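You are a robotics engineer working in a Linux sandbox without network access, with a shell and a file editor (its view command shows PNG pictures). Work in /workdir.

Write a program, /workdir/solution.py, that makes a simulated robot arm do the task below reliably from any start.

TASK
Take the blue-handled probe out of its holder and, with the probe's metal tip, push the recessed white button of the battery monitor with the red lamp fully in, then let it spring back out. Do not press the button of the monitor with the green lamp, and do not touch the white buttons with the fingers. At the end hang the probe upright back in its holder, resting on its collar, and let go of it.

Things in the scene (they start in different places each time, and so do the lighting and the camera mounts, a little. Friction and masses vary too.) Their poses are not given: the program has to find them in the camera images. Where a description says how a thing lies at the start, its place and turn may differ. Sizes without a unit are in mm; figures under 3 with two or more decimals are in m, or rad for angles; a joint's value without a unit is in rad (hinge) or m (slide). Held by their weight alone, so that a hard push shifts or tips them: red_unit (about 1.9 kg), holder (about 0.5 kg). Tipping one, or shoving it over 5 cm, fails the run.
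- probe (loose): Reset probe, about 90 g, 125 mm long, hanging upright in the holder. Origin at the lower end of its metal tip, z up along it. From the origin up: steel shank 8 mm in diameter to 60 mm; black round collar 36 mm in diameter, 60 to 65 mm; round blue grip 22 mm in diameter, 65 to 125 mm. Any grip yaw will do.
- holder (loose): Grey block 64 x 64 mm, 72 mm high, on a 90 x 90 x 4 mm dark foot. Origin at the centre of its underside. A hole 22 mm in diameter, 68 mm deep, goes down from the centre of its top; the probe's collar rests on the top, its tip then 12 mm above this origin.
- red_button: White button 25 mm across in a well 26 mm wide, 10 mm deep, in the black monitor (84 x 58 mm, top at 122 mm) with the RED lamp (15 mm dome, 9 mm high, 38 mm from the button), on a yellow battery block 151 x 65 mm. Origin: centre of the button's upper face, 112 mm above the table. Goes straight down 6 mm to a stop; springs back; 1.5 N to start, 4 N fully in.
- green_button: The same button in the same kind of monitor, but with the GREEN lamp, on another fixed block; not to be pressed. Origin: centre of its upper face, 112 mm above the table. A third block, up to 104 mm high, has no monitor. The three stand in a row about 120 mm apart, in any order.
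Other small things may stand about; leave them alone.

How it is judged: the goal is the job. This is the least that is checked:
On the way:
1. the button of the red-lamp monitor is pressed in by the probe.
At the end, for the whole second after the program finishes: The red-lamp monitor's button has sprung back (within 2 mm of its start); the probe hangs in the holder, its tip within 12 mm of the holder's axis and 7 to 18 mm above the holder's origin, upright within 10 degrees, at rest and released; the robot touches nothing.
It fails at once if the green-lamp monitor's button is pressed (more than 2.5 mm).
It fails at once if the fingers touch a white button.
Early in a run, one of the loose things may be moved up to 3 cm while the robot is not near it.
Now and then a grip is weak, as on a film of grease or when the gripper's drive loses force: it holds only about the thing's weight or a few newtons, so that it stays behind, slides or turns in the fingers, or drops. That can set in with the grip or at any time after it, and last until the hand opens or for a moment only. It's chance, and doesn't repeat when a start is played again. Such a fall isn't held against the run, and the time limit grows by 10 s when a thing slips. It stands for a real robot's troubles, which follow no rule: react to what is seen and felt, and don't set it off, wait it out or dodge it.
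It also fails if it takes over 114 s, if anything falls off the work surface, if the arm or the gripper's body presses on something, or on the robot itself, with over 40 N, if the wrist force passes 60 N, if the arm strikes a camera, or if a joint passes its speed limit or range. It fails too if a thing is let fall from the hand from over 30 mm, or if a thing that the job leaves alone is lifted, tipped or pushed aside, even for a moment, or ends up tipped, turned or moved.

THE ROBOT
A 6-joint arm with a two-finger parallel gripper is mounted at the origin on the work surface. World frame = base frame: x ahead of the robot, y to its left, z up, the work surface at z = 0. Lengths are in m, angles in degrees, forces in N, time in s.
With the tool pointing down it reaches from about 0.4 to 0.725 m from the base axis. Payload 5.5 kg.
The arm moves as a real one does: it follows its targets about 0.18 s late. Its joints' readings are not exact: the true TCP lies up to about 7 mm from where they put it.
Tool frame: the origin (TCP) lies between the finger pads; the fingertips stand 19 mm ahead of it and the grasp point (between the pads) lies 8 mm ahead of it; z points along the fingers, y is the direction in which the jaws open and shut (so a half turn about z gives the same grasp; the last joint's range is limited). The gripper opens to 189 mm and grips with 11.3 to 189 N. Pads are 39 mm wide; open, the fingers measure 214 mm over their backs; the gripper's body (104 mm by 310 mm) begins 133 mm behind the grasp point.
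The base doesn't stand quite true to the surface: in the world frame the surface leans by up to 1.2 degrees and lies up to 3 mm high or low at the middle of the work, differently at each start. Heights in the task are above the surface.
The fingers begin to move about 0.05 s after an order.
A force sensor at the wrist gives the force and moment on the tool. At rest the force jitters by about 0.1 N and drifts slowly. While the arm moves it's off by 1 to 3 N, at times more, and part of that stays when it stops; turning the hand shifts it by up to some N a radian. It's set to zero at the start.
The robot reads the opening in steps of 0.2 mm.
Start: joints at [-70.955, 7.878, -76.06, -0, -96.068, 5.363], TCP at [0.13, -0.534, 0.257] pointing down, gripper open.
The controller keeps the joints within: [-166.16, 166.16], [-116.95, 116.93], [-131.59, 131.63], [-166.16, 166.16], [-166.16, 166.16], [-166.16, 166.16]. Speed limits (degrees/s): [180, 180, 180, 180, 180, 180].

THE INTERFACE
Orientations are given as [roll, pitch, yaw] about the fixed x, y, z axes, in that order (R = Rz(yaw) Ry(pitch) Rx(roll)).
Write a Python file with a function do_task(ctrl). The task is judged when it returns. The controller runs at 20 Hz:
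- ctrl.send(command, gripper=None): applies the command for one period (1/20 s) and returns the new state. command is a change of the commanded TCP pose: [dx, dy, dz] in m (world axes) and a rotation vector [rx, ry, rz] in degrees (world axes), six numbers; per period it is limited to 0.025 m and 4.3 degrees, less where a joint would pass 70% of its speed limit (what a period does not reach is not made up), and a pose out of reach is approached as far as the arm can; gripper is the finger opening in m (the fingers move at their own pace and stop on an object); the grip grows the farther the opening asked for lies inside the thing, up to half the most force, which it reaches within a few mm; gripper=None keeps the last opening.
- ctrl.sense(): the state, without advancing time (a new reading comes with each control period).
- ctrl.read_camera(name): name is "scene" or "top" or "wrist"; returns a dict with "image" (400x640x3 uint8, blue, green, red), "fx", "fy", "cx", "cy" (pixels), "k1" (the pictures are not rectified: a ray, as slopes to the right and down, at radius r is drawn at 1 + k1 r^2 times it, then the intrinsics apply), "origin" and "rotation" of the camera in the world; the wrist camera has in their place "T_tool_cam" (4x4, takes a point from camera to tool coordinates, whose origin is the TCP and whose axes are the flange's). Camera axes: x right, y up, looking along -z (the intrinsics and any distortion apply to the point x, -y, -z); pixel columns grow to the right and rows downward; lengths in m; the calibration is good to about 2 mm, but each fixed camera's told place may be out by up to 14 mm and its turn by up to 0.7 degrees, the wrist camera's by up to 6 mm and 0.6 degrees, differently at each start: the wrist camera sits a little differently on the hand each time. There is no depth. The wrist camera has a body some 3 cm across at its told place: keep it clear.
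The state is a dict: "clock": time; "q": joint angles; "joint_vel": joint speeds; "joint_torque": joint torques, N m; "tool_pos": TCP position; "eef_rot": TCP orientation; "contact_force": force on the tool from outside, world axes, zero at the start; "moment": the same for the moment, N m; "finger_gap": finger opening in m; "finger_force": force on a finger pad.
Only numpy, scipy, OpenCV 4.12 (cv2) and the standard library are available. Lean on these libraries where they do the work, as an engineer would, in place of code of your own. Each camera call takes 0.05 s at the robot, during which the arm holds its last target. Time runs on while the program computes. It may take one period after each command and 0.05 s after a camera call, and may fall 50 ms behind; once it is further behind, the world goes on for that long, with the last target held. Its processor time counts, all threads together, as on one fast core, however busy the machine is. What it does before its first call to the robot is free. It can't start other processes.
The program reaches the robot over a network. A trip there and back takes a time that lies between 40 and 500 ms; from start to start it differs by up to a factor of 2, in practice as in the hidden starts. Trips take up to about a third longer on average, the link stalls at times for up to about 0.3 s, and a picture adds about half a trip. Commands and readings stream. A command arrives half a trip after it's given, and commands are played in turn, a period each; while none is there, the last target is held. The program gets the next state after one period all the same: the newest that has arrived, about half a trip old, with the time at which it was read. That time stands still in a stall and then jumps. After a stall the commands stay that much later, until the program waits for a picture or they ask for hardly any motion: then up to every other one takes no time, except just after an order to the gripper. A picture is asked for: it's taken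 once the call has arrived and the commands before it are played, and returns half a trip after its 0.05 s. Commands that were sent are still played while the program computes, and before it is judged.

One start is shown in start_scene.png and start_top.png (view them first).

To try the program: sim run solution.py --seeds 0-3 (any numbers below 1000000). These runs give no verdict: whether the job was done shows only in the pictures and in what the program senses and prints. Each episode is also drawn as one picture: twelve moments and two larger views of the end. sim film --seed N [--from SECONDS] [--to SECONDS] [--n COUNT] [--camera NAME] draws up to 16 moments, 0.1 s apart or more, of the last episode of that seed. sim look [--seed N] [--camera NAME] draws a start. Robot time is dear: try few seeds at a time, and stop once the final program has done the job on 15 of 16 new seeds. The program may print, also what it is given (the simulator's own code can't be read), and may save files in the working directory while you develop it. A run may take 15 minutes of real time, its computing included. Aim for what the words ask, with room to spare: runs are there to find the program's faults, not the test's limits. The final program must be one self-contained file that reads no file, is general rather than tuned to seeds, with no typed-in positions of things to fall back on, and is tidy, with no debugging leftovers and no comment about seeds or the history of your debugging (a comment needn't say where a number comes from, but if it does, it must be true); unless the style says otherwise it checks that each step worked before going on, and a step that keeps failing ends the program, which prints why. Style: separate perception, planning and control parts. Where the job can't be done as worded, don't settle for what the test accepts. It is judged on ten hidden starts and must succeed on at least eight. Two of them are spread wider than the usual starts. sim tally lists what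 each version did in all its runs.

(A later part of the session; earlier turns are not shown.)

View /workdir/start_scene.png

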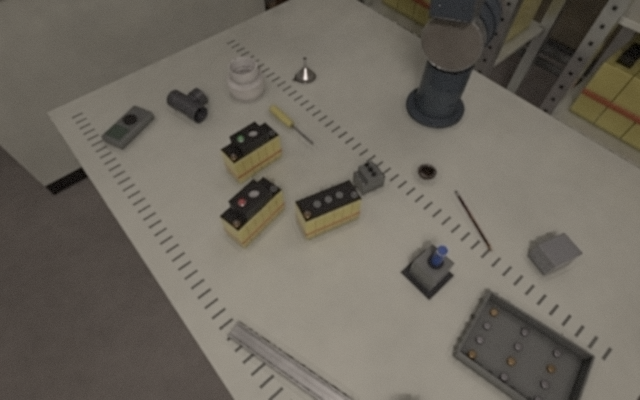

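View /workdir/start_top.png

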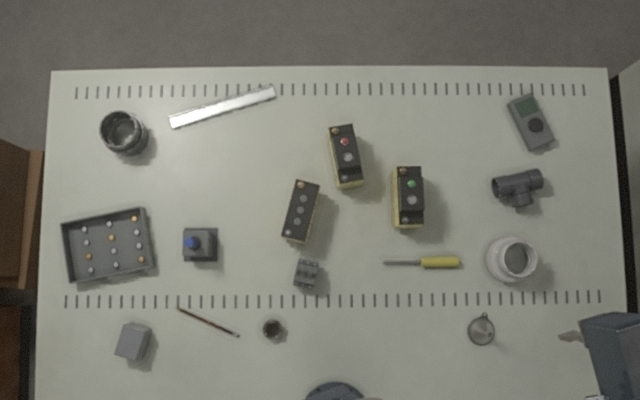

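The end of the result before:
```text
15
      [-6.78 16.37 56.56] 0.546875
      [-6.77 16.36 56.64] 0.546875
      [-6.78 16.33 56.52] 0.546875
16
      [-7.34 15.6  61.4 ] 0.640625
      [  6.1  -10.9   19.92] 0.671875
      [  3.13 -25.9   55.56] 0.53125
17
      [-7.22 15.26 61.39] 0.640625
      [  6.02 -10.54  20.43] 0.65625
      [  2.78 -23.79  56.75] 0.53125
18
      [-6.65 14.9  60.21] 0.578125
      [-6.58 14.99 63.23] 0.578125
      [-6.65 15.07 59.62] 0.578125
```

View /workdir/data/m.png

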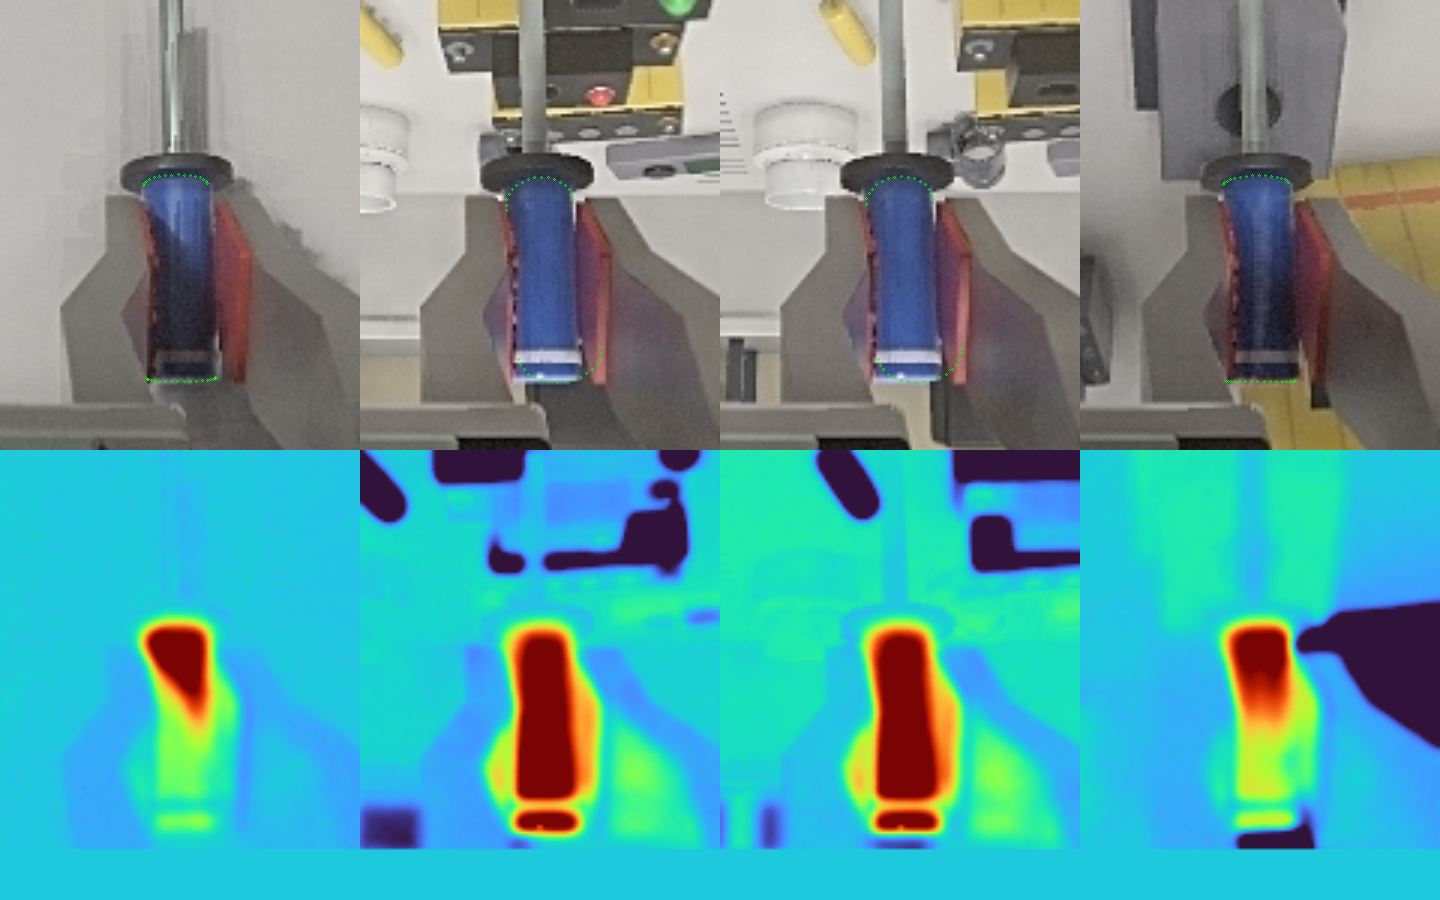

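```bash
cd /workdir && wc -l solution.py && sed -n 1,480p solution.py
```

```bash
cd /workdir && sed -n 480,900p solution.py
```

```bash
cd /workdir && sed -n 900,1400p solution.py
```

```text
1252 solution.py
"""Press the red-lamp monitor's button with the reset probe, then hang the probe up again.

Perception turns pictures into poses, planning turns poses into hand poses and joint paths,
control plays them and feels for contact, and the job at the end strings them together.
Lengths are in m, angles in rad and forces in N. Poses are 4x4 matrices.
"""
from collections import Counter
from dataclasses import dataclass

import cv2
import numpy as np
from scipy.ndimage import gaussian_filter1d, map_coordinates
from scipy.optimize import least_squares
from scipy.spatial.transform import Rotation

# The things. Heights on the probe count from its tip.
COLLAR_BOTTOM, COLLAR_TOP, COLLAR_RADIUS = 0.060, 0.065, 0.018
GRIP_MIDDLE, PROBE_LENGTH = 0.095, 0.125
GRIP_BLUE_RADIUS = 0.0101            # the part of the grip that shows blue, inside its glossy rim
HUNG_GRIP = GRIP_MIDDLE - COLLAR_BOTTOM      # the grip's middle above the holder's top
LYING_TILT = np.radians(96.7)        # from upright, when resting on the collar and the grip's end
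LYING_GRIP_HEIGHT = 0.0145
HOLDER_TOP, HOLE_RADIUS, HOLDER_RADIUS = 0.072, 0.011, 0.046
MONITOR_TOP, LAMP_MIDDLE, LAMP_TO_BUTTON = 0.122, 0.124, 0.038
WELL_DEPTH, BUTTON_TRAVEL = 0.010, 0.006
BLOCK_HEIGHT = 0.132                 # a battery block with monitor and lamp

# The robot.
PERIOD = 0.05
FINGERTIP, FINGER_HALF_WIDTH, FINGER_THICKNESS = 0.019, 0.0195, 0.014
PAD_HALF_WIDTH, PAD_THICKNESS, PAD_SPAN = 0.0176, 0.0027, (-0.0267, 0.018)   # the red part
WRIST_VISIBLE_ROWS = 290             # the gripper's body fills the picture below about this row
JOINT_LIMITS = np.radians([166.16, 116.93, 131.59, 166.16, 166.16, 166.16])
JOINT_AXES = np.array([[0, 0, 1], [0, 1, 0], [0, -1, 0], [0, 0, 1], [0, -1, 0], [0, 0, 1.0]])
LINKS = np.array([[0, 0.01242, 0.29329], [0, 0, 0.37249], [0, 0, 0.49935],
                  [0, -0.0638, 0], [0, 0, 0.45754], [0, 0, 0]])
FLANGE_TO_TOOL = np.diag([-1.0, -1.0, 1.0])

# How the job is done.
GAP_WIDE, GAP_OPEN, GAP_LOOSE, GAP_GRIP = 0.189, 0.054, 0.028, 0.016
GAP_EMPTY = 0.018                    # fingers closer than this hold nothing
COLLAR_GAP = 0.007                   # left between the fingertips and the collar
TRIAL_LIFT = 0.025                   # the grip is tried with the shank still in the holder
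SAFE_HEIGHT = 0.19                   # of the TCP: the hand clears the things, however it is turned
CARRY_HEIGHT = 0.185                 # of the probe's tip: clears the blocks even after a slip
SEARCH_HEIGHT = 0.29                 # of the TCP: clears a probe left standing in a button's well
SLANTED = np.radians(8)              # a probe within this angle counts as upright, or in line
UP = np.array([0.0, 0.0, 1.0])


class StepFailed(Exception):
    """A step did not work; the message says why. It ends the job once it has come `limit` times."""

    def __init__(self, message, limit=3):
        super().__init__(message)
        self.limit = limit


class ProbeLost(StepFailed):
    """The probe is no longer between the fingers."""


def pose(rotation, position):
    matrix = np.eye(4)
    matrix[:3, :3], matrix[:3, 3] = rotation, position
    return matrix


def pose_from_rpy(rpy, position):
    return pose(Rotation.from_euler("xyz", rpy, degrees=True).as_matrix(), position)


def turn(rotation_vector):
    return cv2.Rodrigues(np.asarray(rotation_vector, float))[0]


def apply(transform, points):
    return np.asarray(points) @ transform[:3, :3].T + transform[:3, 3]


def shifted(transform, offset):
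    return pose(transform[:3, :3], transform[:3, 3] + offset)


def at_height(point, height):
    return np.array([point[0], point[1], height])


def lifted_to(transform, height):
    return pose(transform[:3, :3], at_height(transform[:3, 3], height))


def bearing(point):
    return np.arctan2(point[1], point[0])


def probe_pose(middle, axis):
    """Probe frame, with its origin at the tip, from its grip's middle and its axis.

    The x axis points upward, or away from the robot's base if the probe is nearly upright.
    """
    tilt = np.arctan2(np.hypot(*axis[:2]), axis[2])
    rotation = turn(UP * bearing(-axis)) @ turn([0, -tilt, 0])
    if tilt < SLANTED:
        rotation = rotation @ turn(UP * (bearing(middle) - bearing(-axis)))
    return pose(rotation, middle - GRIP_MIDDLE * rotation[:, 2])


def lying_pose(middle, heading):
    """The probe lying on a level surface with its grip's end toward a heading."""
    return probe_pose(middle, turn(UP * heading) @ [np.sin(LYING_TILT), 0, np.cos(LYING_TILT)])


def grip_middle(probe):
    return apply(probe, UP * GRIP_MIDDLE)


def tilt_of(probe):
    return np.arccos(np.clip(probe[2, 2], -1, 1))


def probe_in_tool(hold):
    """Probe frame in the tool frame. A hold is (x, z of the grip's middle, angle about y)."""
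    rotation = turn([0, hold[2], 0]) @ turn([np.pi, 0, 0])
    return pose(rotation, np.array([hold[0], 0, hold[1]]) - GRIP_MIDDLE * rotation[:, 2])


# ======================================================================================
# Perception
# ======================================================================================

class View:
    """A picture, balanced so that the work surface is 1 in every colour, and its camera."""

    def __init__(self, shot, state):
        self.matrix = np.array([[shot["fx"], 0, shot["cx"]], [0, shot["fy"], shot["cy"]], [0, 0, 1]])
        self.k1 = shot["k1"]
        self.gap = state["finger_gap"]
        image = shot["image"].astype(np.float32)
        if "T_tool_cam" in shot:
            self.tool = pose_from_rpy(state["eef_rot"], state["tool_pos"])
            mount, image = np.asarray(shot["T_tool_cam"]), image[:WRIST_VISIBLE_ROWS]
        else:
            self.tool, mount = np.eye(4), pose_from_rpy(shot["rotation"], shot["origin"])
        self.mount = mount @ np.diag([1.0, -1.0, -1.0, 1.0])      # OpenCV's camera axes
        sample = image[::4, ::4].reshape(-1, 3)
        level = sample.sum(axis=1)
        low, high = np.percentile(level, [60, 90])
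        self.image = image / sample[(level >= low) & (level <= high)].mean(axis=0)
        self.grey = self.image.mean(axis=2)
        blue, green, red = cv2.split(cv2.GaussianBlur(self.image, (0, 0), 0.7))
        self.blue = blue - green
        self.red = red - np.maximum(green, blue) - 1.5 * np.maximum(green - blue, 0)   # not orange

    def correct_mount(self, mount):
        """Use the wrist camera's calibrated pose, and blank the gripper's faintly blue body."""
        self.mount = mount
        fingertips = self.project([FINGER_HALF_WIDTH, 0, FINGERTIP], mount)
        self.blue[round(fingertips[1]) + 69:] = 0

    @property
    def camera(self):
        return self.tool @ self.mount

    def project(self, points, camera=None):
        camera = self.camera if camera is None else camera
        local = (np.asarray(points) - camera[:3, 3]) @ camera[:3, :3]
        slopes = local[..., :2] / np.maximum(local[..., 2:], 1e-3)
        slopes = slopes * (1 + self.k1 * np.minimum((slopes ** 2).sum(-1, keepdims=True), 3))
        return slopes * np.diag(self.matrix)[:2] + self.matrix[:2, 2]

    def on_plane(self, pixel, height):
        """The point at the given height that is seen at the pixel."""
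        slopes = cv2.undistortPoints(np.array([[pixel]], float), self.matrix,
                                     np.array([self.k1, 0, 0, 0]))[0, 0]
        ray, origin = self.camera[:3, :3] @ [*slopes, 1], self.camera[:3, 3]
        return origin + ray * (height - origin[2]) / min(ray[2], -1e-3)

    def sample(self, field, points):
        pixels = self.project(points)
        return map_coordinates(field, [pixels[..., 1], pixels[..., 0]], order=1, mode="nearest")


def level_grid(centre, along, across, yaw=0.0):
    """Points of a level grid about a centre, indexed [along, across]."""
    a, b = np.meshgrid(along, across, indexing="ij")
    return centre + np.stack([a, b, 0 * a], axis=-1) @ turn(UP * yaw).T


def box_points(xs, ys, zs):
    return np.stack(np.meshgrid(xs, ys, zs), axis=-1).reshape(-1, 3)


def circle(radius, count=32):
    angles = np.linspace(0, 2 * np.pi, count, endpoint=False)
    return radius * np.c_[np.cos(angles), np.sin(angles), 0 * angles]


GRIP_RING = circle(GRIP_BLUE_RADIUS)


def grip_pixels(view, probe, camera):
    """Pixels whose hull is the blue of the grip, for a probe and a camera in the same frame."""
    eye = (camera[:3, 3] - probe[:3, 3]) @ probe[:3, :3]
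    foot = GRIP_RING
    if eye[2] < COLLAR_TOP:       # from the tip's side the blue begins behind the collar's near rim
        near = at_height(eye, 0.0) / np.hypot(*eye[:2])
        foot = foot + np.outer(COLLAR_RADIUS - 0.0015 - foot @ near, near)
    rings = np.vstack([foot + UP * COLLAR_TOP, GRIP_RING + UP * PROBE_LENGTH])
    return view.project(apply(probe, rings), camera)


@dataclass
class Blob:
    centre: np.ndarray
    hull: np.ndarray
    area: int
    peak: float
    mass: float      # colour above the least that counts as a peak, summed


def find_blobs(field, edge, peak, min_area=12):
    """Regions where a colour field passes `edge` and somewhere `peak`, strongest first."""
    _, labels, stats, centres = cv2.connectedComponentsWithStats((field > edge).astype(np.uint8))
    blobs = []
    for label in np.unique(labels[field > peak]):
        left, top, width, height, area = stats[label]
        if area >= min_area:
            box = np.s_[top:top + height, left:left + width]
            inside = labels[box] == label
            hull = cv2.convexHull(cv2.findNonZero(inside.astype(np.uint8)))[:, 0] + [left, top]
            values = field[box][inside]
            blobs.append(Blob(centres[label], hull.astype(float), area, values.max(),
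                              np.maximum(values - peak, 0).sum()))
    return sorted(blobs, key=lambda blob: -blob.mass)


def blob_near(blobs, pixel, radius):
    return next((blob for blob in blobs if np.linalg.norm(blob.centre - pixel) < radius), None)


def hull_of(pixels):
    return pixels[cv2.convexHull(pixels.astype(np.float32), returnPoints=False)[:, 0]]


def snap_to_edge(field, pixels, count=64):
    """Points round the pixels' hull, each moved to where the field falls most, and those falls."""
    ring = hull_of(pixels)
    ring = np.vstack([ring, ring[:1]])
    length = np.r_[0, np.cumsum(np.linalg.norm(np.diff(ring, axis=0), axis=1))]
    stations = np.linspace(0, length[-1], count, endpoint=False)
    points = np.column_stack([np.interp(stations, length, ring[:, i]) for i in (0, 1)])
    tangents = gaussian_filter1d(points, 1.0, axis=0, order=1, mode="wrap")
    normals = tangents[:, ::-1] * [1, -1] / (np.linalg.norm(tangents, axis=1, keepdims=True) + 1e-9)
    offsets = np.linspace(-4, 4, 33)
    lines = points[:, None] + normals[:, None] * offsets[:, None]
    profiles = map_coordinates(field, [lines[..., 1], lines[..., 0]], order=1, mode="nearest")
    falls = np.maximum(-np.gradient(profiles, offsets, axis=1), 1e-5).astype(float)
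    shifts = (falls ** 4 @ offsets) / (falls ** 4).sum(axis=1)
    return points + normals * shifts[:, None], falls.max(axis=1)


def distance_to_hull(points, pixels):
    """Signed distance of each point from the hull of the pixels, positive outside."""
    hull = hull_of(pixels)
    edges = np.roll(hull, -1, axis=0) - hull
    normals = edges[:, ::-1] * [1, -1] / (np.linalg.norm(edges, axis=1, keepdims=True) + 1e-12)
    return (points @ normals.T - (hull * normals).sum(axis=1)).max(axis=1)


def fit_outlines(fields, hulls, draw, prior, spread):
    """Fit parameters so that convex shapes cover coloured regions.

    draw(parameters) gives each shape's corners in pixels and hulls are the regions as first
    found. Returns the parameters and the share of the worst outline that the picture bears out.
    """
    prior, spread, steps = np.asarray(prior, float), np.asarray(spread), np.zeros(len(prior))

    def residuals(steps):
        shapes = draw(prior + steps * spread)
        gaps = np.concatenate([distance_to_hull(points[falls > 0.008], shape)
                               for (points, falls), shape in zip(edges, shapes)])
        softened = gaps / (1 + (gaps / 0.6) ** 2) ** 0.25         # stray edges count less
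        return np.r_[0.7 * softened, steps]

    for _ in range(3):
        edges = [snap_to_edge(field, hull) for field, hull in zip(fields, hulls)]
        steps = least_squares(residuals, steps, method="lm", xtol=1e-4, ftol=1e-4, max_nfev=200).x
        hulls = draw(prior + steps * spread)
    support = min(np.mean((falls > 0.008) & (abs(distance_to_hull(points, hull)) < 1.5))
                  for (points, falls), hull in zip(edges, hulls))
    return prior + steps * spread, support


def triangulate(views, pixels, guess, height_spread=1.0):
    """The point seen at the pixels, and its worst error in them."""
    def residuals(point):
        errors = [view.project(point) - pixel for view, pixel in zip(views, pixels)]
        return np.r_[np.ravel(errors), 0.5 * (point[2] - guess[2]) / height_spread]

    fit = least_squares(residuals, guess, x_scale=0.01)
    return fit.x, abs(fit.fun[:-1]).max()


def sight(views, colour, height):
    """Rough place of the strongest small patch of a colour in reach; views that agree add up."""
    least = {"red": 0.11, "blue": 0.14}[colour]
    sightings = [(view, view.on_plane(blob.centre, height), blob.peak) for view in views
                 for blob in find_blobs(getattr(view, colour), 0.09, least)[:8] if blob.area < 2500]
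    sightings = [s for s in sightings if 0.25 < np.hypot(*s[1][:2]) < 0.9 and s[1][0] > 0]

    def score(sighting):
        view, point, peak = sighting
        agreeing = [s[2] for s in sightings
                    if s[0] is not view and np.linalg.norm(s[1] - point) < 0.06]
        return peak + max(agreeing, default=0)

    return max(sightings, key=score)[1] if sightings else None


def calibrate_wrist(views):
    """The wrist camera's true pose on the hand, from the outlines of the open fingers' pads."""
    told = views[0].mount

    def mount(error):
        return pose(turn(error[3:]) @ told[:3, :3], told[:3, 3] + error[:3])

    pads, hulls = [], []
    for view in views:
        blobs = find_blobs(view.red, 0.06, 0.08, min_area=300)
        for side in (-1, 1):
            corners = np.array([[x, side * (view.gap / 2 + y), z] for y in (0, PAD_THICKNESS)
                                for x in (-PAD_HALF_WIDTH, PAD_HALF_WIDTH) for z in PAD_SPAN])
            blob = blob_near(blobs, view.project(corners, told).mean(axis=0), 25)
            if blob:
                pads.append((view, corners, side))
                hulls.append(blob.hull)
    if len({side for _, _, side in pads}) < 2:
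        raise StepFailed("the wrist camera does not see both finger pads")
    error, support = fit_outlines(
        [view.red for view, _, _ in pads], hulls,
        lambda error: [view.project(corners, mount(error)) for view, corners, _ in pads],
        np.zeros(6), [0.003] * 3 + [0.004] * 3)
    if support < 0.4:
        raise StepFailed("the finger pads' outlines do not fit the wrist camera's calibration")
    return mount(error)


def locate_lamp(views, guess, height_spread):
    """Middle of the red lamp near the guess."""
    pixels = []
    for view in views:
        round_blobs = [blob for blob in find_blobs(view.red, 0.12, 0.18, min_area=40)
                       if blob.area < 350 and max(np.ptp(blob.hull, axis=0)) < 24]
        blob = blob_near(round_blobs, view.project(guess), 70)
        if blob is None:
            raise StepFailed("the wrist camera does not see the red lamp")
        edge, _ = snap_to_edge(view.red, blob.hull)
        pixels.append(cv2.fitEllipse(edge.astype(np.float32))[0])
    lamp, error = triangulate(views, pixels, guess, height_spread)
    if error > 4 or abs(lamp[2] - LAMP_MIDDLE) > 0.022:
        raise StepFailed("the pictures of the red lamp disagree")
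    return lamp


def locate_well(views, lamp):
    """Middle of the well's mouth: the white disc beside the lamp, on the monitor's long axis."""
    foot = lamp + UP * (MONITOR_TOP - LAMP_MIDDLE)
    disc = np.vstack([circle(0.003, 6), circle(0.006, 12), circle(0.009, 18)])
    surround = np.vstack([circle(0.016), circle(0.019)])

    def well_at(yaw):
        return foot + turn(UP * yaw)[:, 0] * LAMP_TO_BUTTON

    def whiteness(yaw):
        return np.mean([view.sample(view.grey, well_at(yaw) + disc).mean()
                        - np.percentile(view.sample(view.grey, well_at(yaw) + surround), 80)
                        for view in views])

    def sharpness(yaw):
        along, across = np.arange(-0.012, 0.056, 0.002), np.arange(0.022, 0.036, 0.0005)
        return sum((np.diff(view.sample(view.grey, level_grid(foot, along, side * across, yaw))
                            .mean(axis=0)) ** 2).sum() for view in views for side in (-1, 1))

    rough = max(np.radians(np.arange(0, 360, 3)), key=whiteness)
    if whiteness(rough) < 0.03:
        raise StepFailed("no white button shows beside the red lamp")
    return well_at(max(rough + np.radians(np.arange(-7, 7.1, 0.5)), key=sharpness))


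def locate_hole(views, guess):
    """Middle of the holder's mouth: a dark disc near the guess."""
    step, half = 0.0005, 34
    template = np.ones((2 * half + 1,) * 2, np.float32)
    cv2.circle(template, (half, half), round(HOLE_RADIUS / step), 0, -1)

    def best_match(view, centre, search, levels):
        span = np.arange(-round(search / step) - half, round(search / step) + half + 1) * step
        grid = level_grid(centre, span, span)
        patch = np.clip(view.sample(view.grey, grid), *levels).astype(np.float32)
        _, score, _, (column, row) = cv2.minMaxLoc(cv2.matchTemplate(patch, template, cv2.TM_CCOEFF_NORMED))
        if score < 0.5:
            raise StepFailed("the wrist camera does not see the holder's hole")
        return grid[row + half, column + half]

    pixels = []
    for view in views:
        rough = best_match(view, guess, 0.04, (0.0, 0.8))
        top = np.median(view.sample(view.grey, rough + circle(HOLE_RADIUS + 0.005)))
        pixels.append(view.project(best_match(view, rough, 0.004, (0.8 * top, top))))   # lit wall too
    hole, error = triangulate(views, pixels, guess, 0.005)
    if error > 4:
        raise StepFailed("the pictures of the holder's hole disagree")
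    return hole


def region_mask(view, pixels):
    mask = np.zeros(view.grey.shape, np.uint8)
    return cv2.fillConvexPoly(mask, np.round(hull_of(pixels)).astype(np.int32), 1).astype(bool)


def grip_blob(view, pixel, radius, level=0.07, mask=True):
    """The blue region near a pixel, joined across the band of sheen that cuts the grip in two."""
    joined = cv2.morphologyEx(view.blue * mask, cv2.MORPH_CLOSE, np.ones((7, 7)))
    return blob_near(find_blobs(joined, level, 0.085, min_area=120), pixel, radius)


def fit_grip(views, draw, prior, spread, radius, mask=True):
    """Fit the grip's outline; returns the parameters and their support (0 if no grip shows).

    Shade and sheen can leave the grip's flank hardly blue, so fits start from the prior and from
    the regions at several levels of blue. Another beats the prior's if it covers clearly more.
    """
    def blue_covered(parameters):
        return sum((np.minimum(view.blue[region_mask(view, shape)], 0.09) - 0.04).sum()
                   for view, shape in zip(views, draw(parameters)))

    expected = draw(np.asarray(prior))
    found = [[grip_blob(view, shape.mean(axis=0), radius, level, mask)
              for view, shape in zip(views, expected)] for level in (0.045, 0.075)]
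    starts = [[blob.hull for blob in blobs] for blobs in found if all(blobs)]
    if not starts:
        return np.asarray(prior), 0.0
    fits = [fit_outlines([view.blue for view in views], hulls, draw, prior, spread)
            for hulls in [expected] + starts]
    best = max(fits, key=lambda fit: blue_covered(fit[0]))
    return best if blue_covered(best[0]) > 1.08 * blue_covered(fits[0][0]) else fits[0]


def fit_probe(views, start, place_spread, tilt_spread):
    """Refine a probe pose against wrist pictures; returns it and its support."""
    def probe(change):
        rotation = start[:3, :3] @ turn([*change[3:], 0])
        return pose(rotation, grip_middle(start) + change[:3] - GRIP_MIDDLE * rotation[:, 2])

    def draw(change):
        return [grip_pixels(view, probe(change), view.camera) for view in views]

    change, support = fit_grip(views, draw, np.zeros(5), [*place_spread, *tilt_spread], 25)
    return probe(change), support


def locate_hanging_probe(view, hole):
    """The probe's pose if one picture shows it upright and resting in the hole, else None."""
    seated = probe_pose(hole + UP * HUNG_GRIP, UP)
    probe, support = fit_probe([view], seated, [0.01, 0.01, 0.0001], [0.05, 0.05])
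    resting = tilt_of(probe) < np.radians(5) and np.hypot(*(probe[:2, 3] - hole[:2])) < 0.011
    return probe if resting and support > 0.7 else None


def locate_probe(views, guess, surface):
    """The probe's pose, however it stands or lies, from wrist pictures and the surface's height."""
    blobs = [grip_blob(view, view.project(guess), 250) for view in views]
    if not all(blobs):
        raise StepFailed("the wrist camera does not see the probe's grip")
    middle, _ = triangulate(views, [blob.centre for blob in blobs], guess)
    outline = [views[0].on_plane(pixel, middle[2]) for pixel in blobs[0].hull]
    heading = bearing(np.linalg.svd(outline - np.mean(outline, axis=0))[2][0])

    def misfit(probe):
```

```text
    def misfit(probe):
        return sum(abs(distance_to_hull(blob.hull, grip_pixels(view, probe, view.camera))).mean()
                   for view, blob in zip(views, blobs))

    def collar_brightness(probe):
        rim = apply(probe, circle(COLLAR_RADIUS - 0.003) + UP * (COLLAR_BOTTOM + COLLAR_TOP) / 2)
        return np.mean([view.sample(view.grey, rim) for view in views])

    def fit_toward(heading):
        if middle[2] < surface + 2 * LYING_GRIP_HEIGHT:
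            start = lying_pose(views[0].on_plane(blobs[0].centre, surface + LYING_GRIP_HEIGHT), heading)
            return fit_probe(views, start, [0.01, 0.01, 0.001], [0.2, 0.001])
        starts = [probe_pose(middle, turn(UP * heading) @ [np.sin(tilt), 0, np.cos(tilt)])
                  for tilt in np.radians(np.arange(0, 121, 10))]
        return fit_probe(views, min(starts, key=misfit), [0.02] * 3, [0.5] * 2)

    fits = [fit_toward(heading)]
    if tilt_of(fits[0][0]) > SLANTED or fits[0][1] < 0.8:
        fits.append(fit_toward(heading + np.pi))
    probes = [probe_pose(grip_middle(probe), probe[:3, 2]) for probe, support in fits if support > 0.6]
    if not probes:
        raise StepFailed("the pictures of the probe disagree")
    return min(probes, key=collar_brightness)


def recheck_probe(view, probe):
    """The pose of a probe that was seen before, as one more picture shows it."""
    seen, support = fit_probe([view], probe, [0.004, 0.004, 0.001], [0.05, 0.002])
    if support < 0.6:
        raise StepFailed("the probe is not where it was seen to lie")
    return seen


def measure_hold(view, hold, spread):
    """How the probe sits in the fingers, given a guess and how far off it may be; None if unclear."""
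    def draw(hold):
        return [grip_pixels(view, probe_in_tool(hold), view.mount)]

    slot = box_points([-0.05, 0.07], [-view.gap / 2, view.gap / 2], [PAD_SPAN[0]])
    between_pads = region_mask(view, view.project(slot, view.mount))    # the fingers mirror blue too
    measured, support = fit_grip([view], draw, hold, spread, 60, between_pads)
    return measured if support > 0.45 else None


def hold_shift(view, before, after):
    """How many pixels the grip's ends lie apart in two holds."""
    ends = np.outer([COLLAR_TOP, PROBE_LENGTH], UP)
    first, second = (view.project(apply(probe_in_tool(hold), ends), view.mount)
                     for hold in (before, after))
    return np.linalg.norm(first - second, axis=1).max()


class WorkMap:
    """Where the tall things stand and where the surface is bare, from the top camera."""
    STEP = 0.005
    CORNER, SIZE = np.array([0.2, -0.6, 0.0]), (0.75, 1.3)

    def __init__(self, top_view, lamp_seen, lamp):
        spans = [np.arange(0, size, self.STEP) for size in self.SIZE]
        self.cells = level_grid(self.CORNER, *spans)
        seen = self.cells + at_height(lamp_seen - lamp, 0.0)      # takes out the camera's error
        tops = (top_view.sample(top_view.grey, seen + UP * 0.11) < 0.55).astype(np.uint8)
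        tops[np.linalg.norm(self.cells[..., :2] - lamp[:2], axis=-1) > 0.36] = 0
        tops = cv2.morphologyEx(tops, cv2.MORPH_CLOSE, np.ones((6, 6)))
        tops = cv2.morphologyEx(tops, cv2.MORPH_OPEN, np.ones((9, 9)))
        _, labels, stats, _ = cv2.connectedComponentsWithStats(tops)
        long_enough = stats[:, [cv2.CC_STAT_WIDTH, cv2.CC_STAT_HEIGHT]].max(axis=1) * self.STEP > 0.125
        self.blocks = cv2.dilate(tops * long_enough[labels], np.ones((3, 3)))
        ground = top_view.sample(top_view.grey, seen)
        bare = (ground > 0.6) & (cv2.morphologyEx(ground, cv2.MORPH_GRADIENT, np.ones((3, 3))) < 0.1)
        self.bare_radius = self.STEP * cv2.distanceTransform(
            (bare & (self.blocks == 0)).astype(np.uint8), cv2.DIST_L2, 3)

    def lookup(self, layer, points):
        return map_coordinates(layer, ((points - self.CORNER)[:, :2] / self.STEP).T, order=0)

    def clearance(self, points, hole):
        """Least height of the points above the blocks and the holder, where these are beneath."""
        heights = BLOCK_HEIGHT * self.lookup(self.blocks, points).astype(float)
        heights[np.linalg.norm(points[:, :2] - hole[:2], axis=1) < HOLDER_RADIUS] = hole[2]
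        return np.min((points[:, 2] - heights)[heights > 0], initial=1.0)

    def room(self, points, hole):
        """Least distance from the points to anything that stands on the surface."""
        to_holder = np.linalg.norm(points[:, :2] - hole[:2], axis=1) - 1.5 * HOLDER_RADIUS
        return min(self.lookup(self.bare_radius, points).min(), to_holder.min())


# ======================================================================================
# Planning
# ======================================================================================

def forward_kinematics(joints):
    rotation, position = np.eye(3), np.zeros(3)
    for axis, angle, link in zip(JOINT_AXES, joints, LINKS):
        rotation = rotation @ turn(axis * angle)
        position = position + rotation @ link
    return pose(rotation @ FLANGE_TO_TOOL, position)


def inverse_kinematics(tool):
    """Elbow-up joint angles for a tool pose, clear of limits and singularities, or None."""
    upper, fore = LINKS[1, 2], LINKS[2, 2]
    wrist = tool[:3, 3] - LINKS[4, 2] * tool[:3, 2] - LINKS[0, 2] * UP
    flange = tool[:3, :3] @ FLANGE_TO_TOOL
    offset = np.zeros(3)
    for _ in range(30):      # closed form but for the wrist's sideways offset, which is iterated
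        point = wrist - offset
        reach = np.sqrt(max(point[:2] @ point[:2] - LINKS[0, 1] ** 2, 0))
        cosine = (reach ** 2 + point[2] ** 2 - upper ** 2 - fore ** 2) / (2 * upper * fore)
        elbow = np.arccos(min(max(cosine, -1), 1))
        base = bearing(point) - np.arctan2(LINKS[0, 1], reach)
        shoulder = (np.arctan2(reach, point[2])
                    - np.arctan2(fore * np.sin(elbow), upper + fore * np.cos(elbow)))
        forearm = turn(UP * base) @ turn([0, shoulder + elbow, 0])
        hand = forearm.T @ flange
        roll = np.arctan2(hand[1, 2], hand[0, 2])
        previous, offset = offset, forearm @ turn(UP * roll) @ LINKS[3]
        if abs(offset - previous).max() < 1e-6:
            break
    else:
        return None
    bend = np.arccos(min(max(hand[2, 2], -1), 1))
    joints = np.array([base, shoulder, -elbow, roll, -bend, np.arctan2(hand[2, 1], -hand[2, 0])])
    usable = (np.all(abs(joints) < JOINT_LIMITS - np.radians(4)) and elbow > np.radians(12)
              and np.radians(20) < bend < np.radians(135))
    return joints if usable else None


def reachable(*tools):
    return all(inverse_kinematics(tool) is not None for tool in tools)


def plan_move(start, goal, speed):
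    """One tool pose per period: the TCP goes straight while the hand turns as the joints allow."""
    first, last = inverse_kinematics(start), inverse_kinematics(goal)
    if first is None or last is None:
        raise StepFailed(f"the hand cannot reach {np.round(goal[:3, 3], 3)} as needed")
    line = goal[:3, 3] - start[:3, 3]
    length = np.linalg.norm(line)
    knots = np.linspace(0, 1, 2 + int(length / 0.02 + abs(last - first).max() / 0.15))
    path = np.array([first + (last - first) * knot for knot in knots])
    straight = [inverse_kinematics(pose(forward_kinematics(joints)[:3, :3], start[:3, 3] + line * knot))
                for joints, knot in zip(path, knots)]
    if all(joints is not None for joints in straight):
        path = np.array(straight)
    turns = Rotation.from_matrix([forward_kinematics(joints)[:3, :3] for joints in path])
    turn_rate = (turns[1:] * turns[:-1].inv()).magnitude().max() / knots[1]
    joint_rate = abs(np.diff(path, axis=0)).max() / knots[1]
    duration = max(1.5 * length / speed, np.sqrt(6 * length / 1.2), 0.2,
                   1.5 * turn_rate / np.radians(75), 1.5 * joint_rate / np.radians(100))
    time = np.linspace(0, 1, int(np.ceil(duration / PERIOD)) + 1)[1:]
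    progress = time ** 2 * (3 - 2 * time)
    return [forward_kinematics(joints) for joints in
            np.column_stack([np.interp(progress, knots, column) for column in path.T])]


def within_reach(tool):
    """A pose high above the things, lowered a little where the arm's reach calls for it."""
    tools = [shifted(tool, -UP * drop) for drop in (0, 0.015, 0.03)]
    return next((tool for tool in tools if reachable(tool)), tool)


def look_pose(target, back, aside, height=SAFE_HEIGHT):
    """Hand pointing down near a target, drawn back toward the base so the fingers don't hide it."""
    rotation = turn(UP * bearing(target)) @ turn([np.pi, 0, 0])
    return pose(rotation, at_height(target, height) + rotation @ [-back, aside, 0])


def carry_pose(tip, yaw, hold):
    """Tool pose that holds the probe upright with its tip at a point."""
    return pose(turn(UP * yaw), tip) @ np.linalg.inv(probe_in_tool(hold))


def travel_pose(place, yaw, hold):
    return within_reach(carry_pose(at_height(place, CARRY_HEIGHT), yaw, hold))


def planned_hold(angle):
    """The hold with the fingers at an angle to the probe, clear of its collar and what it lies on."""
    slant = abs(angle)
    height = COLLAR_TOP + COLLAR_GAP + FINGER_HALF_WIDTH * np.sin(slant)
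    offset = (FINGER_HALF_WIDTH * abs(np.cos(slant)) - 0.0095) * min(1, slant / np.radians(45))
    axes = probe_in_tool([0, 0, angle])[:3, :3]
    middle = UP * FINGERTIP - axes @ [np.sign(angle) * offset, 0, height - GRIP_MIDDLE]
    return np.array([middle[0], middle[2], angle])


FINGER_POINTS = box_points([-FINGER_HALF_WIDTH, 0, FINGER_HALF_WIDTH],
                           np.array([-1, 1]) * (GAP_OPEN / 2 + FINGER_THICKNESS),
                           np.linspace(-0.125, FINGERTIP, 10))
BODY_POINTS = np.vstack([
    box_points([-0.052, 0, 0.052], np.linspace(-0.155, 0.155, 17), np.linspace(-0.21, -0.125, 4)),
    box_points([0.07, 0.11], [-0.045, 0], [-0.25, -0.205]),                     # the camera
    box_points([-0.06, 0.06], [-0.06, 0.06], np.linspace(-0.5, -0.25, 6))])     # the wrist


def lowness(tool):
    """How far the hand's body dips into the height at which small things may stand about."""
    return max(0.0, 0.105 - apply(tool, BODY_POINTS)[:, 2].min())


def raised(tool):
    """The pose from which to come down on a grasp, and to which to lift."""
    return lifted_to(tool, max(SAFE_HEIGHT, tool[2, 3] + 0.07))


def fallen_grasp_pose(probe, hold):
    """Tool pose that takes a fallen probe from above; holds of negative angle are half-turned."""
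    roll = pose(turn(UP * np.pi * (hold[2] < 0)), np.zeros(3))
    return probe @ roll @ np.linalg.inv(probe_in_tool(hold))


def can_take(probe, hold, work_map, hole):
    tool = fallen_grasp_pose(probe, hold)
    on_a_thing = grip_middle(probe)[2] > 0.06
    points = BODY_POINTS if on_a_thing else np.vstack([BODY_POINTS, FINGER_POINTS])
    return work_map.clearance(apply(tool, points), hole) > 0.008 and reachable(tool, raised(tool))


def plan_righting_hold(probe, work_map, hole):
    """A hold in which a fallen probe can be both picked up and hung up, or None.

    The hand leans toward the grip's end, with its camera on the tip's side, so that the turn
    which stands the probe up is shared between the two and the hand's body stays high in both.
    """
    def cost(hold):
        return (lowness(fallen_grasp_pose(probe, hold)) + 0.002 * abs(hold[2])
                + lowness(carry_pose(hole - UP * COLLAR_BOTTOM, 0, hold)))

    angles = np.unique(np.maximum(tilt_of(probe) - np.radians(np.arange(10, 50, 3)), 0.001))
    angles = np.r_[angles[angles < np.radians(72)], -angles[angles < np.radians(25)]]
    holds = sorted((planned_hold(angle) for angle in angles), key=cost)
    return next((hold for hold in holds if can_take(probe, hold, work_map, hole)), None)


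def plan_relay(probe, work_map, hole):
    """For a probe that can't be righted from where it lies: a hold, and a better way to lay it."""
    holds = [planned_hold(side * (tilt_of(probe) - lean))
             for lean in np.radians([0, 10, 20]) for side in (1, -1)]
    holds = [hold for hold in holds if can_take(probe, hold, work_map, hole)]
    height = hole[2] - HOLDER_TOP + LYING_GRIP_HEIGHT
    length = np.outer(np.linspace(0, PROBE_LENGTH, 6), UP)
    places = [lying_pose(at_height(cell, height), bearing(cell) + np.radians(heading))
              for cell in work_map.cells[::6, ::6].reshape(-1, 3)
              if 0.45 < np.hypot(*cell[:2]) < 0.65 and np.linalg.norm(cell[:2] - hole[:2]) < 0.3
              for heading in (-130, -100, 100, 130)]
    rooms = [work_map.room(apply(place, length), hole) for place in places]
    for index in np.argsort(rooms)[::-1][:40]:
        place = places[index]
        if rooms[index] > 0.04:
            hold = next((hold for hold in holds if can_take(place, hold, work_map, hole)), None)
            if hold is not None and plan_righting_hold(place, work_map, hole) is not None:
                return hold, place
    raise StepFailed("the fallen probe lies where the hand cannot safely take it")


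def plan_hole_views(hole, yaw, hold, camera):
    """Carry poses from which the hole shows beyond the fingertips: two if it shows at a slant."""
    sides = (0.0,) if abs(hold[2]) < SLANTED else (-0.05, 0.05)
    for shift in sorted(np.arange(-0.3, 0.3, 0.03), key=lambda shift: abs(shift + 0.04)):
        tools = [travel_pose(hole + turn(UP * yaw) @ [shift, side, 0], yaw, hold) for side in sides]
        if all(40 < camera.project(hole, tool @ camera.mount)[1] < 185 for tool in tools):
            return tools
    raise StepFailed("there is no way to see the holder's hole past the probe")


def plan_hang(hole, hold, work_map, camera, joints):
    """The yaw at which to hang the probe up, and the poses from which to look at the hole first."""
    if abs(hold[2]) < SLANTED:
        return bearing(hole), plan_hole_views(hole, bearing(hole), hold, camera)
    options = []
    for yaw in np.radians(np.arange(0, 360, 15)):
        tool = carry_pose(hole - UP * COLLAR_BOTTOM, yaw, hold)
        seated = inverse_kinematics(tool)
        room = work_map.clearance(apply(tool, BODY_POINTS), hole)
        if seated is not None and room > 0.008:
            options.append((abs(seated - joints).max() + 50 * max(0, 0.04 - room), yaw))
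    for _, yaw in sorted(options):
        looks = plan_hole_views(hole, yaw, hold, camera)
        if reachable(*looks, carry_pose(hole + UP * 0.09, yaw, hold)):
            return yaw, looks
    raise StepFailed("the probe cannot be brought upright over its holder in this hold")


# ======================================================================================
# Control
# ======================================================================================

class Arm:
    """Streams tool poses to the robot and watches the grip and the wrist force meanwhile."""
    STIFFNESS = 22e3        # N/m, against a rigid stop below the hand
    CRAWL = 0.0008          # m/s, the least speed of a felt move, which overcomes joint friction
    BUMP = 15.0             # a force against the motion that ends a free move

    def __init__(self, ctrl):
        self.ctrl = ctrl
        self.state = ctrl.sense()
        self.target = self.measured
        self.holding = False
        self.sag = 0.0          # how far the TCP reads above its target when at rest
        self.rest_force = np.zeros(3)

    @property
    def measured(self):
        return pose_from_rpy(self.state["eef_rot"], self.state["tool_pos"])

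    @property
    def height(self):
        """The target height that matches where the TCP was last read to be."""
        return self.state["tool_pos"][2] - self.sag

    @property
    def push(self):
        """Upward force on the tool since the arm last settled in the open."""
        return self.state["contact_force"][2] - self.rest_force[2]

    def step(self, tool, gap=None):
        rotation = Rotation.from_matrix(tool[:3, :3] @ self.target[:3, :3].T).as_rotvec(degrees=True)
        self.state = self.ctrl.send(np.r_[tool[:3, 3] - self.target[:3, 3], rotation], gripper=gap)
        self.target = tool
        self.check_grip()

    def check_grip(self):
        if self.holding and self.state["finger_gap"] < GAP_EMPTY:
            self.holding = False
            raise ProbeLost("the probe slipped out of the fingers")

    def wait(self, duration, until=lambda: False):
        for _ in range(round(duration / PERIOD)):
            if until():
                return True
            self.step(self.target)
        return until()

    def move(self, goal, speed=0.35, gap=None):
        start, force = self.target, self.state["contact_force"]
        way = goal[:3, 3] - start[:3, 3]
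        way = way / (np.linalg.norm(way) + 1e-9)
        for tool in plan_move(start, goal, speed):
            self.step(tool, gap)
            gap = None
            if min(force @ way, 0) - self.state["contact_force"] @ way > self.BUMP:
                self.back_off(way)
                raise StepFailed("the hand ran into something")

    def back_off(self, way):
        """Return quickly to a little before the place at which a move met something."""
        offset = self.state["tool_pos"] - 0.01 * way - self.target[:3, 3]
        count = int(np.linalg.norm(offset) / 0.015) + 1
        for _ in range(count):
            self.step(shifted(self.target, offset / count))

    def move_to_height(self, height, speed=0.2):
        self.move(lifted_to(self.target, height), speed)

    def rise_to(self, height):
        if self.target[2, 3] < height - 0.002:
            self.move_to_height(height)

    def settle(self):
        """Wait for the arm to stand still, then note its sag and the force sensor's offset."""
        states = {}

        def recent(key):
            return np.array([state[key] for state in list(states.values())[-4:]])

        def still():
            states[self.state["clock"]] = self.state
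            places = recent("tool_pos")
            return (len(places) == 4 and np.ptp(places, axis=0).max() < 0.00015
                    and np.linalg.norm(places[-1] - self.target[:3, 3]) < 0.002)

        self.wait(0.25)
        if not self.wait(2.5, still):
            self.target = self.measured
            raise StepFailed("the arm did not get to where it was sent")
        self.sag = self.state["tool_pos"][2] - self.target[2, 3]
        self.rest_force = np.mean(recent("contact_force"), axis=0)

    def feel_down(self, lowest, stop_force, max_force, give=0.0):
        """Go down until the push passes stop_force (returns the height) or to `lowest` (None).

        Beyond a crawl, the target leads the last reading by no more than the arm yields at
        max_force plus any give in the thing below, so late readings don't make a hard hit.
        """
        lead = max_force / self.STIFFNESS + give
        while True:
            if self.push > stop_force:
                return self.height
            if self.height < lowest + 0.0003:
                return None
            if self.target[2, 3] < lowest - 0.004:
                raise StepFailed("the arm made no headway while feeling its way down")
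            room = self.target[2, 3] - max(self.height - lead, lowest - 0.0003)
            self.step(shifted(self.target, -UP * np.clip(room, self.CRAWL * PERIOD, 0.0005)))

    def feel_up(self, distance, least_force):
        """Go up slowly; returns the greatest height at which something still pushed from below."""
        start, followed_to = self.height, self.height
        for _ in range(round(5 / PERIOD)):
            if self.height > start + distance:
                break
            if self.push > least_force:
                followed_to = max(followed_to, self.height)
            self.step(shifted(self.target, UP * 0.0004))
        return followed_to

    def close(self):
        for gap in np.linspace(self.state["finger_gap"], GAP_GRIP, 9)[1:]:
            self.step(self.target, gap)

    def regrip(self):
        """Take a fresh grip on a probe that is pinned from below against the fingertips."""
        self.step(self.target, GAP_LOOSE)
        self.wait(0.3)
        self.step(self.target, GAP_GRIP)
        self.wait(0.3)

    def release(self):
        self.holding = False
```

```text
        self.holding = False
        self.step(self.target, GAP_OPEN)
        if not self.wait(2.5, lambda: self.state["finger_gap"] > GAP_OPEN - 0.01):
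            raise StepFailed("the fingers did not open")

    def picture(self, camera):
        """A view with the state it was taken in; for the wrist camera the arm rests first."""
        for _ in range(3):
            if camera == "wrist":
                self.wait(0.4)
            shot = self.ctrl.read_camera(camera)
            self.state = self.ctrl.sense()
            arrived = np.linalg.norm(self.state["tool_pos"] - self.target[:3, 3]) < 0.004
            if camera != "wrist" or (arrived and np.abs(self.state["joint_vel"]).max() < 1.5):
                break
        return View(shot, self.state)


# ======================================================================================
# The job
# ======================================================================================

class Job:
    KNOWN_HOLD = (0.003, 0.0002, 0.03)    # how far off a hold may be that comes from the grasp
    FREE_HOLD = (0.01, 0.02, 0.3)         # and one that may have slipped

    def __init__(self, ctrl):
        self.arm = Arm(ctrl)
        self.home = self.arm.target
        self.camera = None                # a wrist view, which carries the calibrated mount
        self.work_map = None
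        self.lamp = self.well = self.hole = self.probe_guess = None
        self.hold = None                  # the best estimate of the probe's place in the fingers
        self.hold_as_seen = None          # the same from the picture alone, to notice slips by
        self.hold_is_sure = False         # taken from the holder and not slipped since
        self.pressed = False
        self.failures = Counter()

    def run(self):
        self.retry(self.survey)
        while True:
            probe, hanging = self.retry(self.inspect_probe)
            if hanging and self.pressed:
                self.say("done: the button was pressed and the probe hangs in its holder")
                return
            try:
                if hanging:
                    self.use_probe(probe)
                else:
                    self.recover_probe(probe)
            except StepFailed as failure:
                if self.arm.holding:
                    raise
                self.arm.release()
                self.arm.rise_to(SAFE_HEIGHT)
                self.note(failure)

    def say(self, message):
        print(f"[{self.arm.state['clock']:5.1f} s] {message}")

    def note(self, failure):
        """Report a failure, and pass it on if it keeps coming."""
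        self.failures[str(failure)] += 1
        if self.failures[str(failure)] >= failure.limit:
            raise failure
        self.say(failure)

    def retry(self, step):
        while True:
            try:
                return step()
            except ProbeLost:
                raise
            except StepFailed as failure:
                self.note(failure)

    def look(self, tool=None, gap=None):
        if tool is not None:
            self.arm.move(tool, gap=gap)
        view = self.arm.picture("wrist")
        if self.camera:
            view.correct_mount(self.camera.mount)
        return view

    # ---- finding things

    def survey(self):
        """Find the lamp and the probe roughly, then calibrate and find the button from close by."""
        self.arm.move(self.home, gap=GAP_WIDE)
        fixed = [self.arm.picture("top"), self.arm.picture("scene")]
        lamp_seen = sight(fixed, "red", LAMP_MIDDLE)
        if lamp_seen is None:
            raise StepFailed("the fixed cameras do not see the red lamp")
        views = [self.look(look_pose(lamp_seen, 0.09, aside)) for aside in (0.08, -0.04)]
        mount = calibrate_wrist(views)
        for view in views:
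            view.correct_mount(mount)
        self.camera = views[0]
        self.lamp = locate_lamp(views, lamp_seen, 1.0)
        self.well = locate_well(views, self.lamp)
        self.work_map = WorkMap(fixed[0], lamp_seen, self.lamp)
        probe_seen = sight(fixed, "blue", HOLDER_TOP + HUNG_GRIP)
        self.probe_guess = None if probe_seen is None else probe_seen + self.lamp - lamp_seen
        self.say(f"red button's well at {np.round(self.well, 4)}")

    def surface_at(self, point):
        """Height of the work surface, between what the holder and the monitor show of it."""
        span = (self.well - self.hole)[:2]
        share = (point - self.hole)[:2] @ span / (span @ span)
        return np.interp(share, [0, 1], [self.hole[2] - HOLDER_TOP, self.well[2] - MONITOR_TOP])

    def search_probe(self):
        """Rough place of a probe that has got away, from whichever camera sees it."""
        arm = self.arm
        arm.move(within_reach(lifted_to(arm.target, SEARCH_HEIGHT)), gap=GAP_WIDE)
        for camera in ("wrist", "scene", "top"):
            place = sight([self.look() if camera == "wrist" else arm.picture(camera)], "blue", 0.08)
            if place is not None:
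                return place
        arm.move(lifted_to(self.home, SEARCH_HEIGHT))
        place = sight([arm.picture("top"), arm.picture("scene")], "blue", 0.08)
        if place is None:
            raise StepFailed("no camera sees the probe")
        return place

    def inspect_probe(self):
        """The probe's pose, seen by the wrist camera, and whether it hangs in the holder."""
        guess, self.probe_guess = self.probe_guess, None
        lost = guess is None
        if lost:
            guess = self.search_probe()
        height, back, gap = (SEARCH_HEIGHT, 0.07, GAP_WIDE) if lost else (SAFE_HEIGHT, 0.04, GAP_OPEN)

        def look_from(aside):
            return self.look(within_reach(look_pose(guess, back, aside, height)), gap)

        view = look_from(0.075)
        probe = None if self.hole is None else locate_hanging_probe(view, self.hole)
        if probe is not None:
            return probe, True
        seen = sight([view], "blue", guess[2])
        if seen is not None and np.linalg.norm(seen - guess) > 0.6 * back:
            guess = seen
            view = look_from(0.075)
        surface = 0.0 if self.hole is None else self.surface_at(guess)
        probe = locate_probe([view, look_from(-0.035)], guess, surface)
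        middle, tilt = grip_middle(probe), tilt_of(probe)
        self.say(f"probe's grip at {np.round(middle, 4)}, {np.degrees(tilt):.0f} degrees from upright")
        top, tolerance = (HOLDER_TOP, 0.02) if self.hole is None else (self.hole[2], 0.006)
        if tilt < SLANTED and abs(middle[2] - HUNG_GRIP - top) < tolerance:
            self.hole = middle - UP * HUNG_GRIP
            return probe, True
        if self.hole is None:
            raise StepFailed("the probe does not hang in its holder")
        return probe, False

    # ---- holding the probe

    def close_on_probe(self, hold, sure):
        """Close the fingers, check that they hold the grip and note how it sits in them."""
        arm = self.arm
        arm.close()
        view = self.look()
        if not GAP_EMPTY < view.gap < GAP_LOOSE:
            raise ProbeLost("the fingers did not close on the probe's grip")
        known = measure_hold(view, hold, self.KNOWN_HOLD)
        self.hold = hold if known is None else known
        seen = measure_hold(view, self.hold, self.FREE_HOLD)
        self.hold_as_seen = self.hold if seen is None else seen
        self.hold_is_sure = sure
        arm.holding = True
        self.say(f"holding the probe, {abs(np.degrees(self.hold[2])):.0f} degrees to the fingers")

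    def slipped(self, view):
        """Whether the probe has moved in the fingers since the last look; keeps the hold current."""
        self.arm.check_grip()
        seen = measure_hold(view, self.hold_as_seen, self.FREE_HOLD)
        if seen is None:
            self.say("the probe's grip does not show clearly between the fingers; going by feel")
            self.hold_is_sure = False
        if seen is None or hold_shift(view, self.hold_as_seen, seen) < 1.5:
            return False
        change = seen - self.hold_as_seen
        self.hold, self.hold_as_seen, self.hold_is_sure = self.hold + change, seen, False
        self.say(f"the probe has moved {1000 * np.hypot(*change[:2]):.0f} mm and "
                 f"{np.degrees(change[2]):.0f} degrees in the fingers")
        return True

    def lift_to_carry(self):
        tip = (self.arm.target @ probe_in_tool(self.hold))[:3, 3]
        self.arm.rise_to(travel_pose(tip, bearing(tip), self.hold)[2, 3])

    def use_probe(self, probe):
        """Take the probe from its holder, press the button if the grip holds, and hang it up."""
        arm, hold = self.arm, planned_hold(0.0)
        tool = carry_pose(grip_middle(probe) - UP * GRIP_MIDDLE, bearing(probe[:3, 3]), hold)
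        arm.move(shifted(tool, UP * 0.07), gap=GAP_OPEN)
        arm.move(tool, speed=0.12)
        arm.wait(0.2)
        self.close_on_probe(hold, sure=True)
        arm.move(shifted(tool, UP * TRIAL_LIFT))
        if self.slipped(self.look()):
            self.seat(tool[2, 3] + self.hold[1] - hold[1])
            self.note(StepFailed("the grip was too weak to lift the probe"))
            return
        self.lift_to_carry()
        setback = None
        try:
            self.press()
        except ProbeLost:
            raise
        except StepFailed as failure:
            setback = failure
        self.lift_to_carry()
        self.retry(self.hang)
        if setback:
            self.note(setback)

    # ---- pressing

    def press(self):
        """Feel the tip into the well, push the button to its stop and let it come back out."""
        arm, yaw = self.arm, bearing(self.well)
        view = self.look(travel_pose(self.well - turn(UP * yaw)[:, 0] * 0.05, yaw, self.hold))
        if self.slipped(view):
            raise StepFailed("the grip was too weak to press with")
        lamp = locate_lamp([view], self.lamp, 0.0001)
        shift, self.lamp = lamp - self.lamp, lamp
        self.well = locate_well([view], lamp) if np.linalg.norm(shift) > 0.003 else self.well + shift

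        arm.move(carry_pose(self.well + UP * 0.025, yaw, self.hold), speed=0.15)
        mouth = carry_pose(self.well, yaw, self.hold)[2, 3]
        arm.move_to_height(mouth + 0.004, speed=0.06)
        arm.settle()
        if arm.feel_down(mouth - 0.003, 4.0, 44.0) is not None:
            raise StepFailed("the probe's tip missed the button's well")
        touch = arm.feel_down(mouth - WELL_DEPTH - 0.008, 1.0, 44.0, give=0.002)
        if touch is None:
            raise StepFailed("the probe's tip did not find the button")
        arm.move_to_height(min(arm.target[2, 3], touch - BUTTON_TRAVEL + 0.001))
        stop = arm.feel_down(touch - BUTTON_TRAVEL - 0.0015, 7.0, 20.0)
        if stop is None:
            self.say("the probe is sliding in the fingers; pushing on until they meet its collar")
            stop = arm.feel_down(mouth - WELL_DEPTH - BUTTON_TRAVEL - COLLAR_GAP - 0.008, 7.0, 36.0)
            self.hold_is_sure = False
            if stop is not None:
                arm.regrip()
        if stop is None or touch - stop < BUTTON_TRAVEL - 0.002:
            raise StepFailed("the button's travel and stop were not felt", limit=2)
        rebound = arm.feel_up(BUTTON_TRAVEL, 0.8) - stop
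        if rebound < BUTTON_TRAVEL / 3:
            raise StepFailed("the button did not follow the tip back out", limit=2)
        self.pressed = True
        self.say(f"pressed: first touch {1000 * (mouth - touch):.1f} mm down the well, stop "
                 f"{1000 * (touch - stop):.1f} mm further, rebound felt for {1000 * rebound:.1f} mm")

    # ---- hanging up

    @property
    def margin(self):
        """How far off the height of the probe's tip may be."""
        return 0.0015 if self.hold_is_sure else 0.005

    def hang(self):
        """Find the hole afresh, feel the tip into it and seat the probe."""
        arm = self.arm
        yaw, looks = plan_hang(self.hole, self.hold, self.work_map, self.camera,
                               inverse_kinematics(arm.target))
        views = [self.look(tool) for tool in looks]
        self.slipped(views[-1])
        hole = locate_hole(views, self.hole)
        if len(views) == 1:
            self.hole = hole
        if abs(self.hold[2]) > SLANTED:
            arm.move(carry_pose(hole + UP * 0.09, yaw, self.hold))
        mouth = carry_pose(hole, yaw, self.hold)[2, 3]
        for miss in (0.0, 0.007, -0.007):       # along the pads the hold is least certain
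            aim = hole + turn(UP * yaw)[:, 0] * miss
            arm.move(carry_pose(aim + UP * 0.035, yaw, self.hold), speed=0.15)
            arm.move_to_height(mouth + self.margin + 0.001, speed=0.08)
            arm.settle()
            if arm.feel_down(mouth - self.margin - 0.001, 4.0, 44.0) is None:
                self.slipped(self.look())
                self.seat(carry_pose(hole - UP * COLLAR_BOTTOM, yaw, self.hold)[2, 3])
                return
            arm.move_to_height(mouth + 0.035)
        arm.move_to_height(mouth + 0.09)
        raise StepFailed("the probe's tip missed the holder's hole")

    def seat(self, height):
        """Lower the probe in the hole until its collar rests, near a TCP height, and let go."""
        arm = self.arm
        arm.move_to_height(min(height + self.margin, arm.target[2, 3]), speed=0.08)
        felt = arm.feel_down(height - self.margin - 0.001, 3.0, 20.0 if self.hold_is_sure else 30.0)
        arm.release()
        self.say("let go of the probe in the holder" + (", its collar felt to rest" if felt else ""))
        arm.rise_to(SAFE_HEIGHT)
        self.probe_guess = self.hole + UP * HUNG_GRIP

    # ---- picking up a fallen probe

    def recover_probe(self, probe):
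        """Put a fallen probe back in its holder, first laying it another way if need be."""
        arm = self.arm
        hold = plan_righting_hold(probe, self.work_map, self.hole)
        if hold is None:
            hold, place = plan_relay(probe, self.work_map, self.hole)
            self.pick_up(probe, hold)
            tool = fallen_grasp_pose(place, hold)
            arm.move(raised(tool))
            floor = self.lower_to_surface(tool, 0.005)
            arm.release()
            arm.rise_to(SAFE_HEIGHT)
            probe = place if floor is None else shifted(place, UP * (floor - tool[2, 3]))
            hold = plan_righting_hold(place, self.work_map, self.hole)
        self.pick_up(probe, hold)
        self.retry(self.hang)

    def lower_to_surface(self, tool, early):
        """Feel down past a tool pose; returns the height at which something was met, if any."""
        self.arm.move(shifted(tool, UP * early), speed=0.15)
        self.arm.settle()
        return self.arm.feel_down(tool[2, 3] - 0.009, 3.0, 28.0)

    def pick_up(self, probe, hold):
        """Take a fallen probe in the planned hold and lift it clear."""
        arm = self.arm
        tool = fallen_grasp_pose(probe, hold)
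        above = raised(tool)
        if above[2, 3] > SAFE_HEIGHT + 0.03:      # the probe stands tall: come over it from higher
            above = within_reach(shifted(above, UP * 0.03))
        arm.move(above, gap=GAP_OPEN)
        probe = recheck_probe(self.look(shifted(tool, UP * 0.05)), probe)
        tool = fallen_grasp_pose(probe, hold)
        arm.move(shifted(tool, UP * 0.035), speed=0.1)
        if tilt_of(probe) > np.radians(85):
            floor = self.lower_to_surface(tool, 0.003)
            if floor is not None:       # friction in the joints swallows a short move back
                arm.move_to_height(floor + 0.015)
                arm.move_to_height(floor + 0.003)
        else:
            arm.move(tool, speed=0.04)
        arm.wait(0.2)
        self.close_on_probe(hold, sure=False)
        arm.rise_to(raised(tool)[2, 3])


def do_task(ctrl):
    job = Job(ctrl)
    try:
        job.run()
    except StepFailed as failure:
        job.say(f"giving up: {failure}")
```

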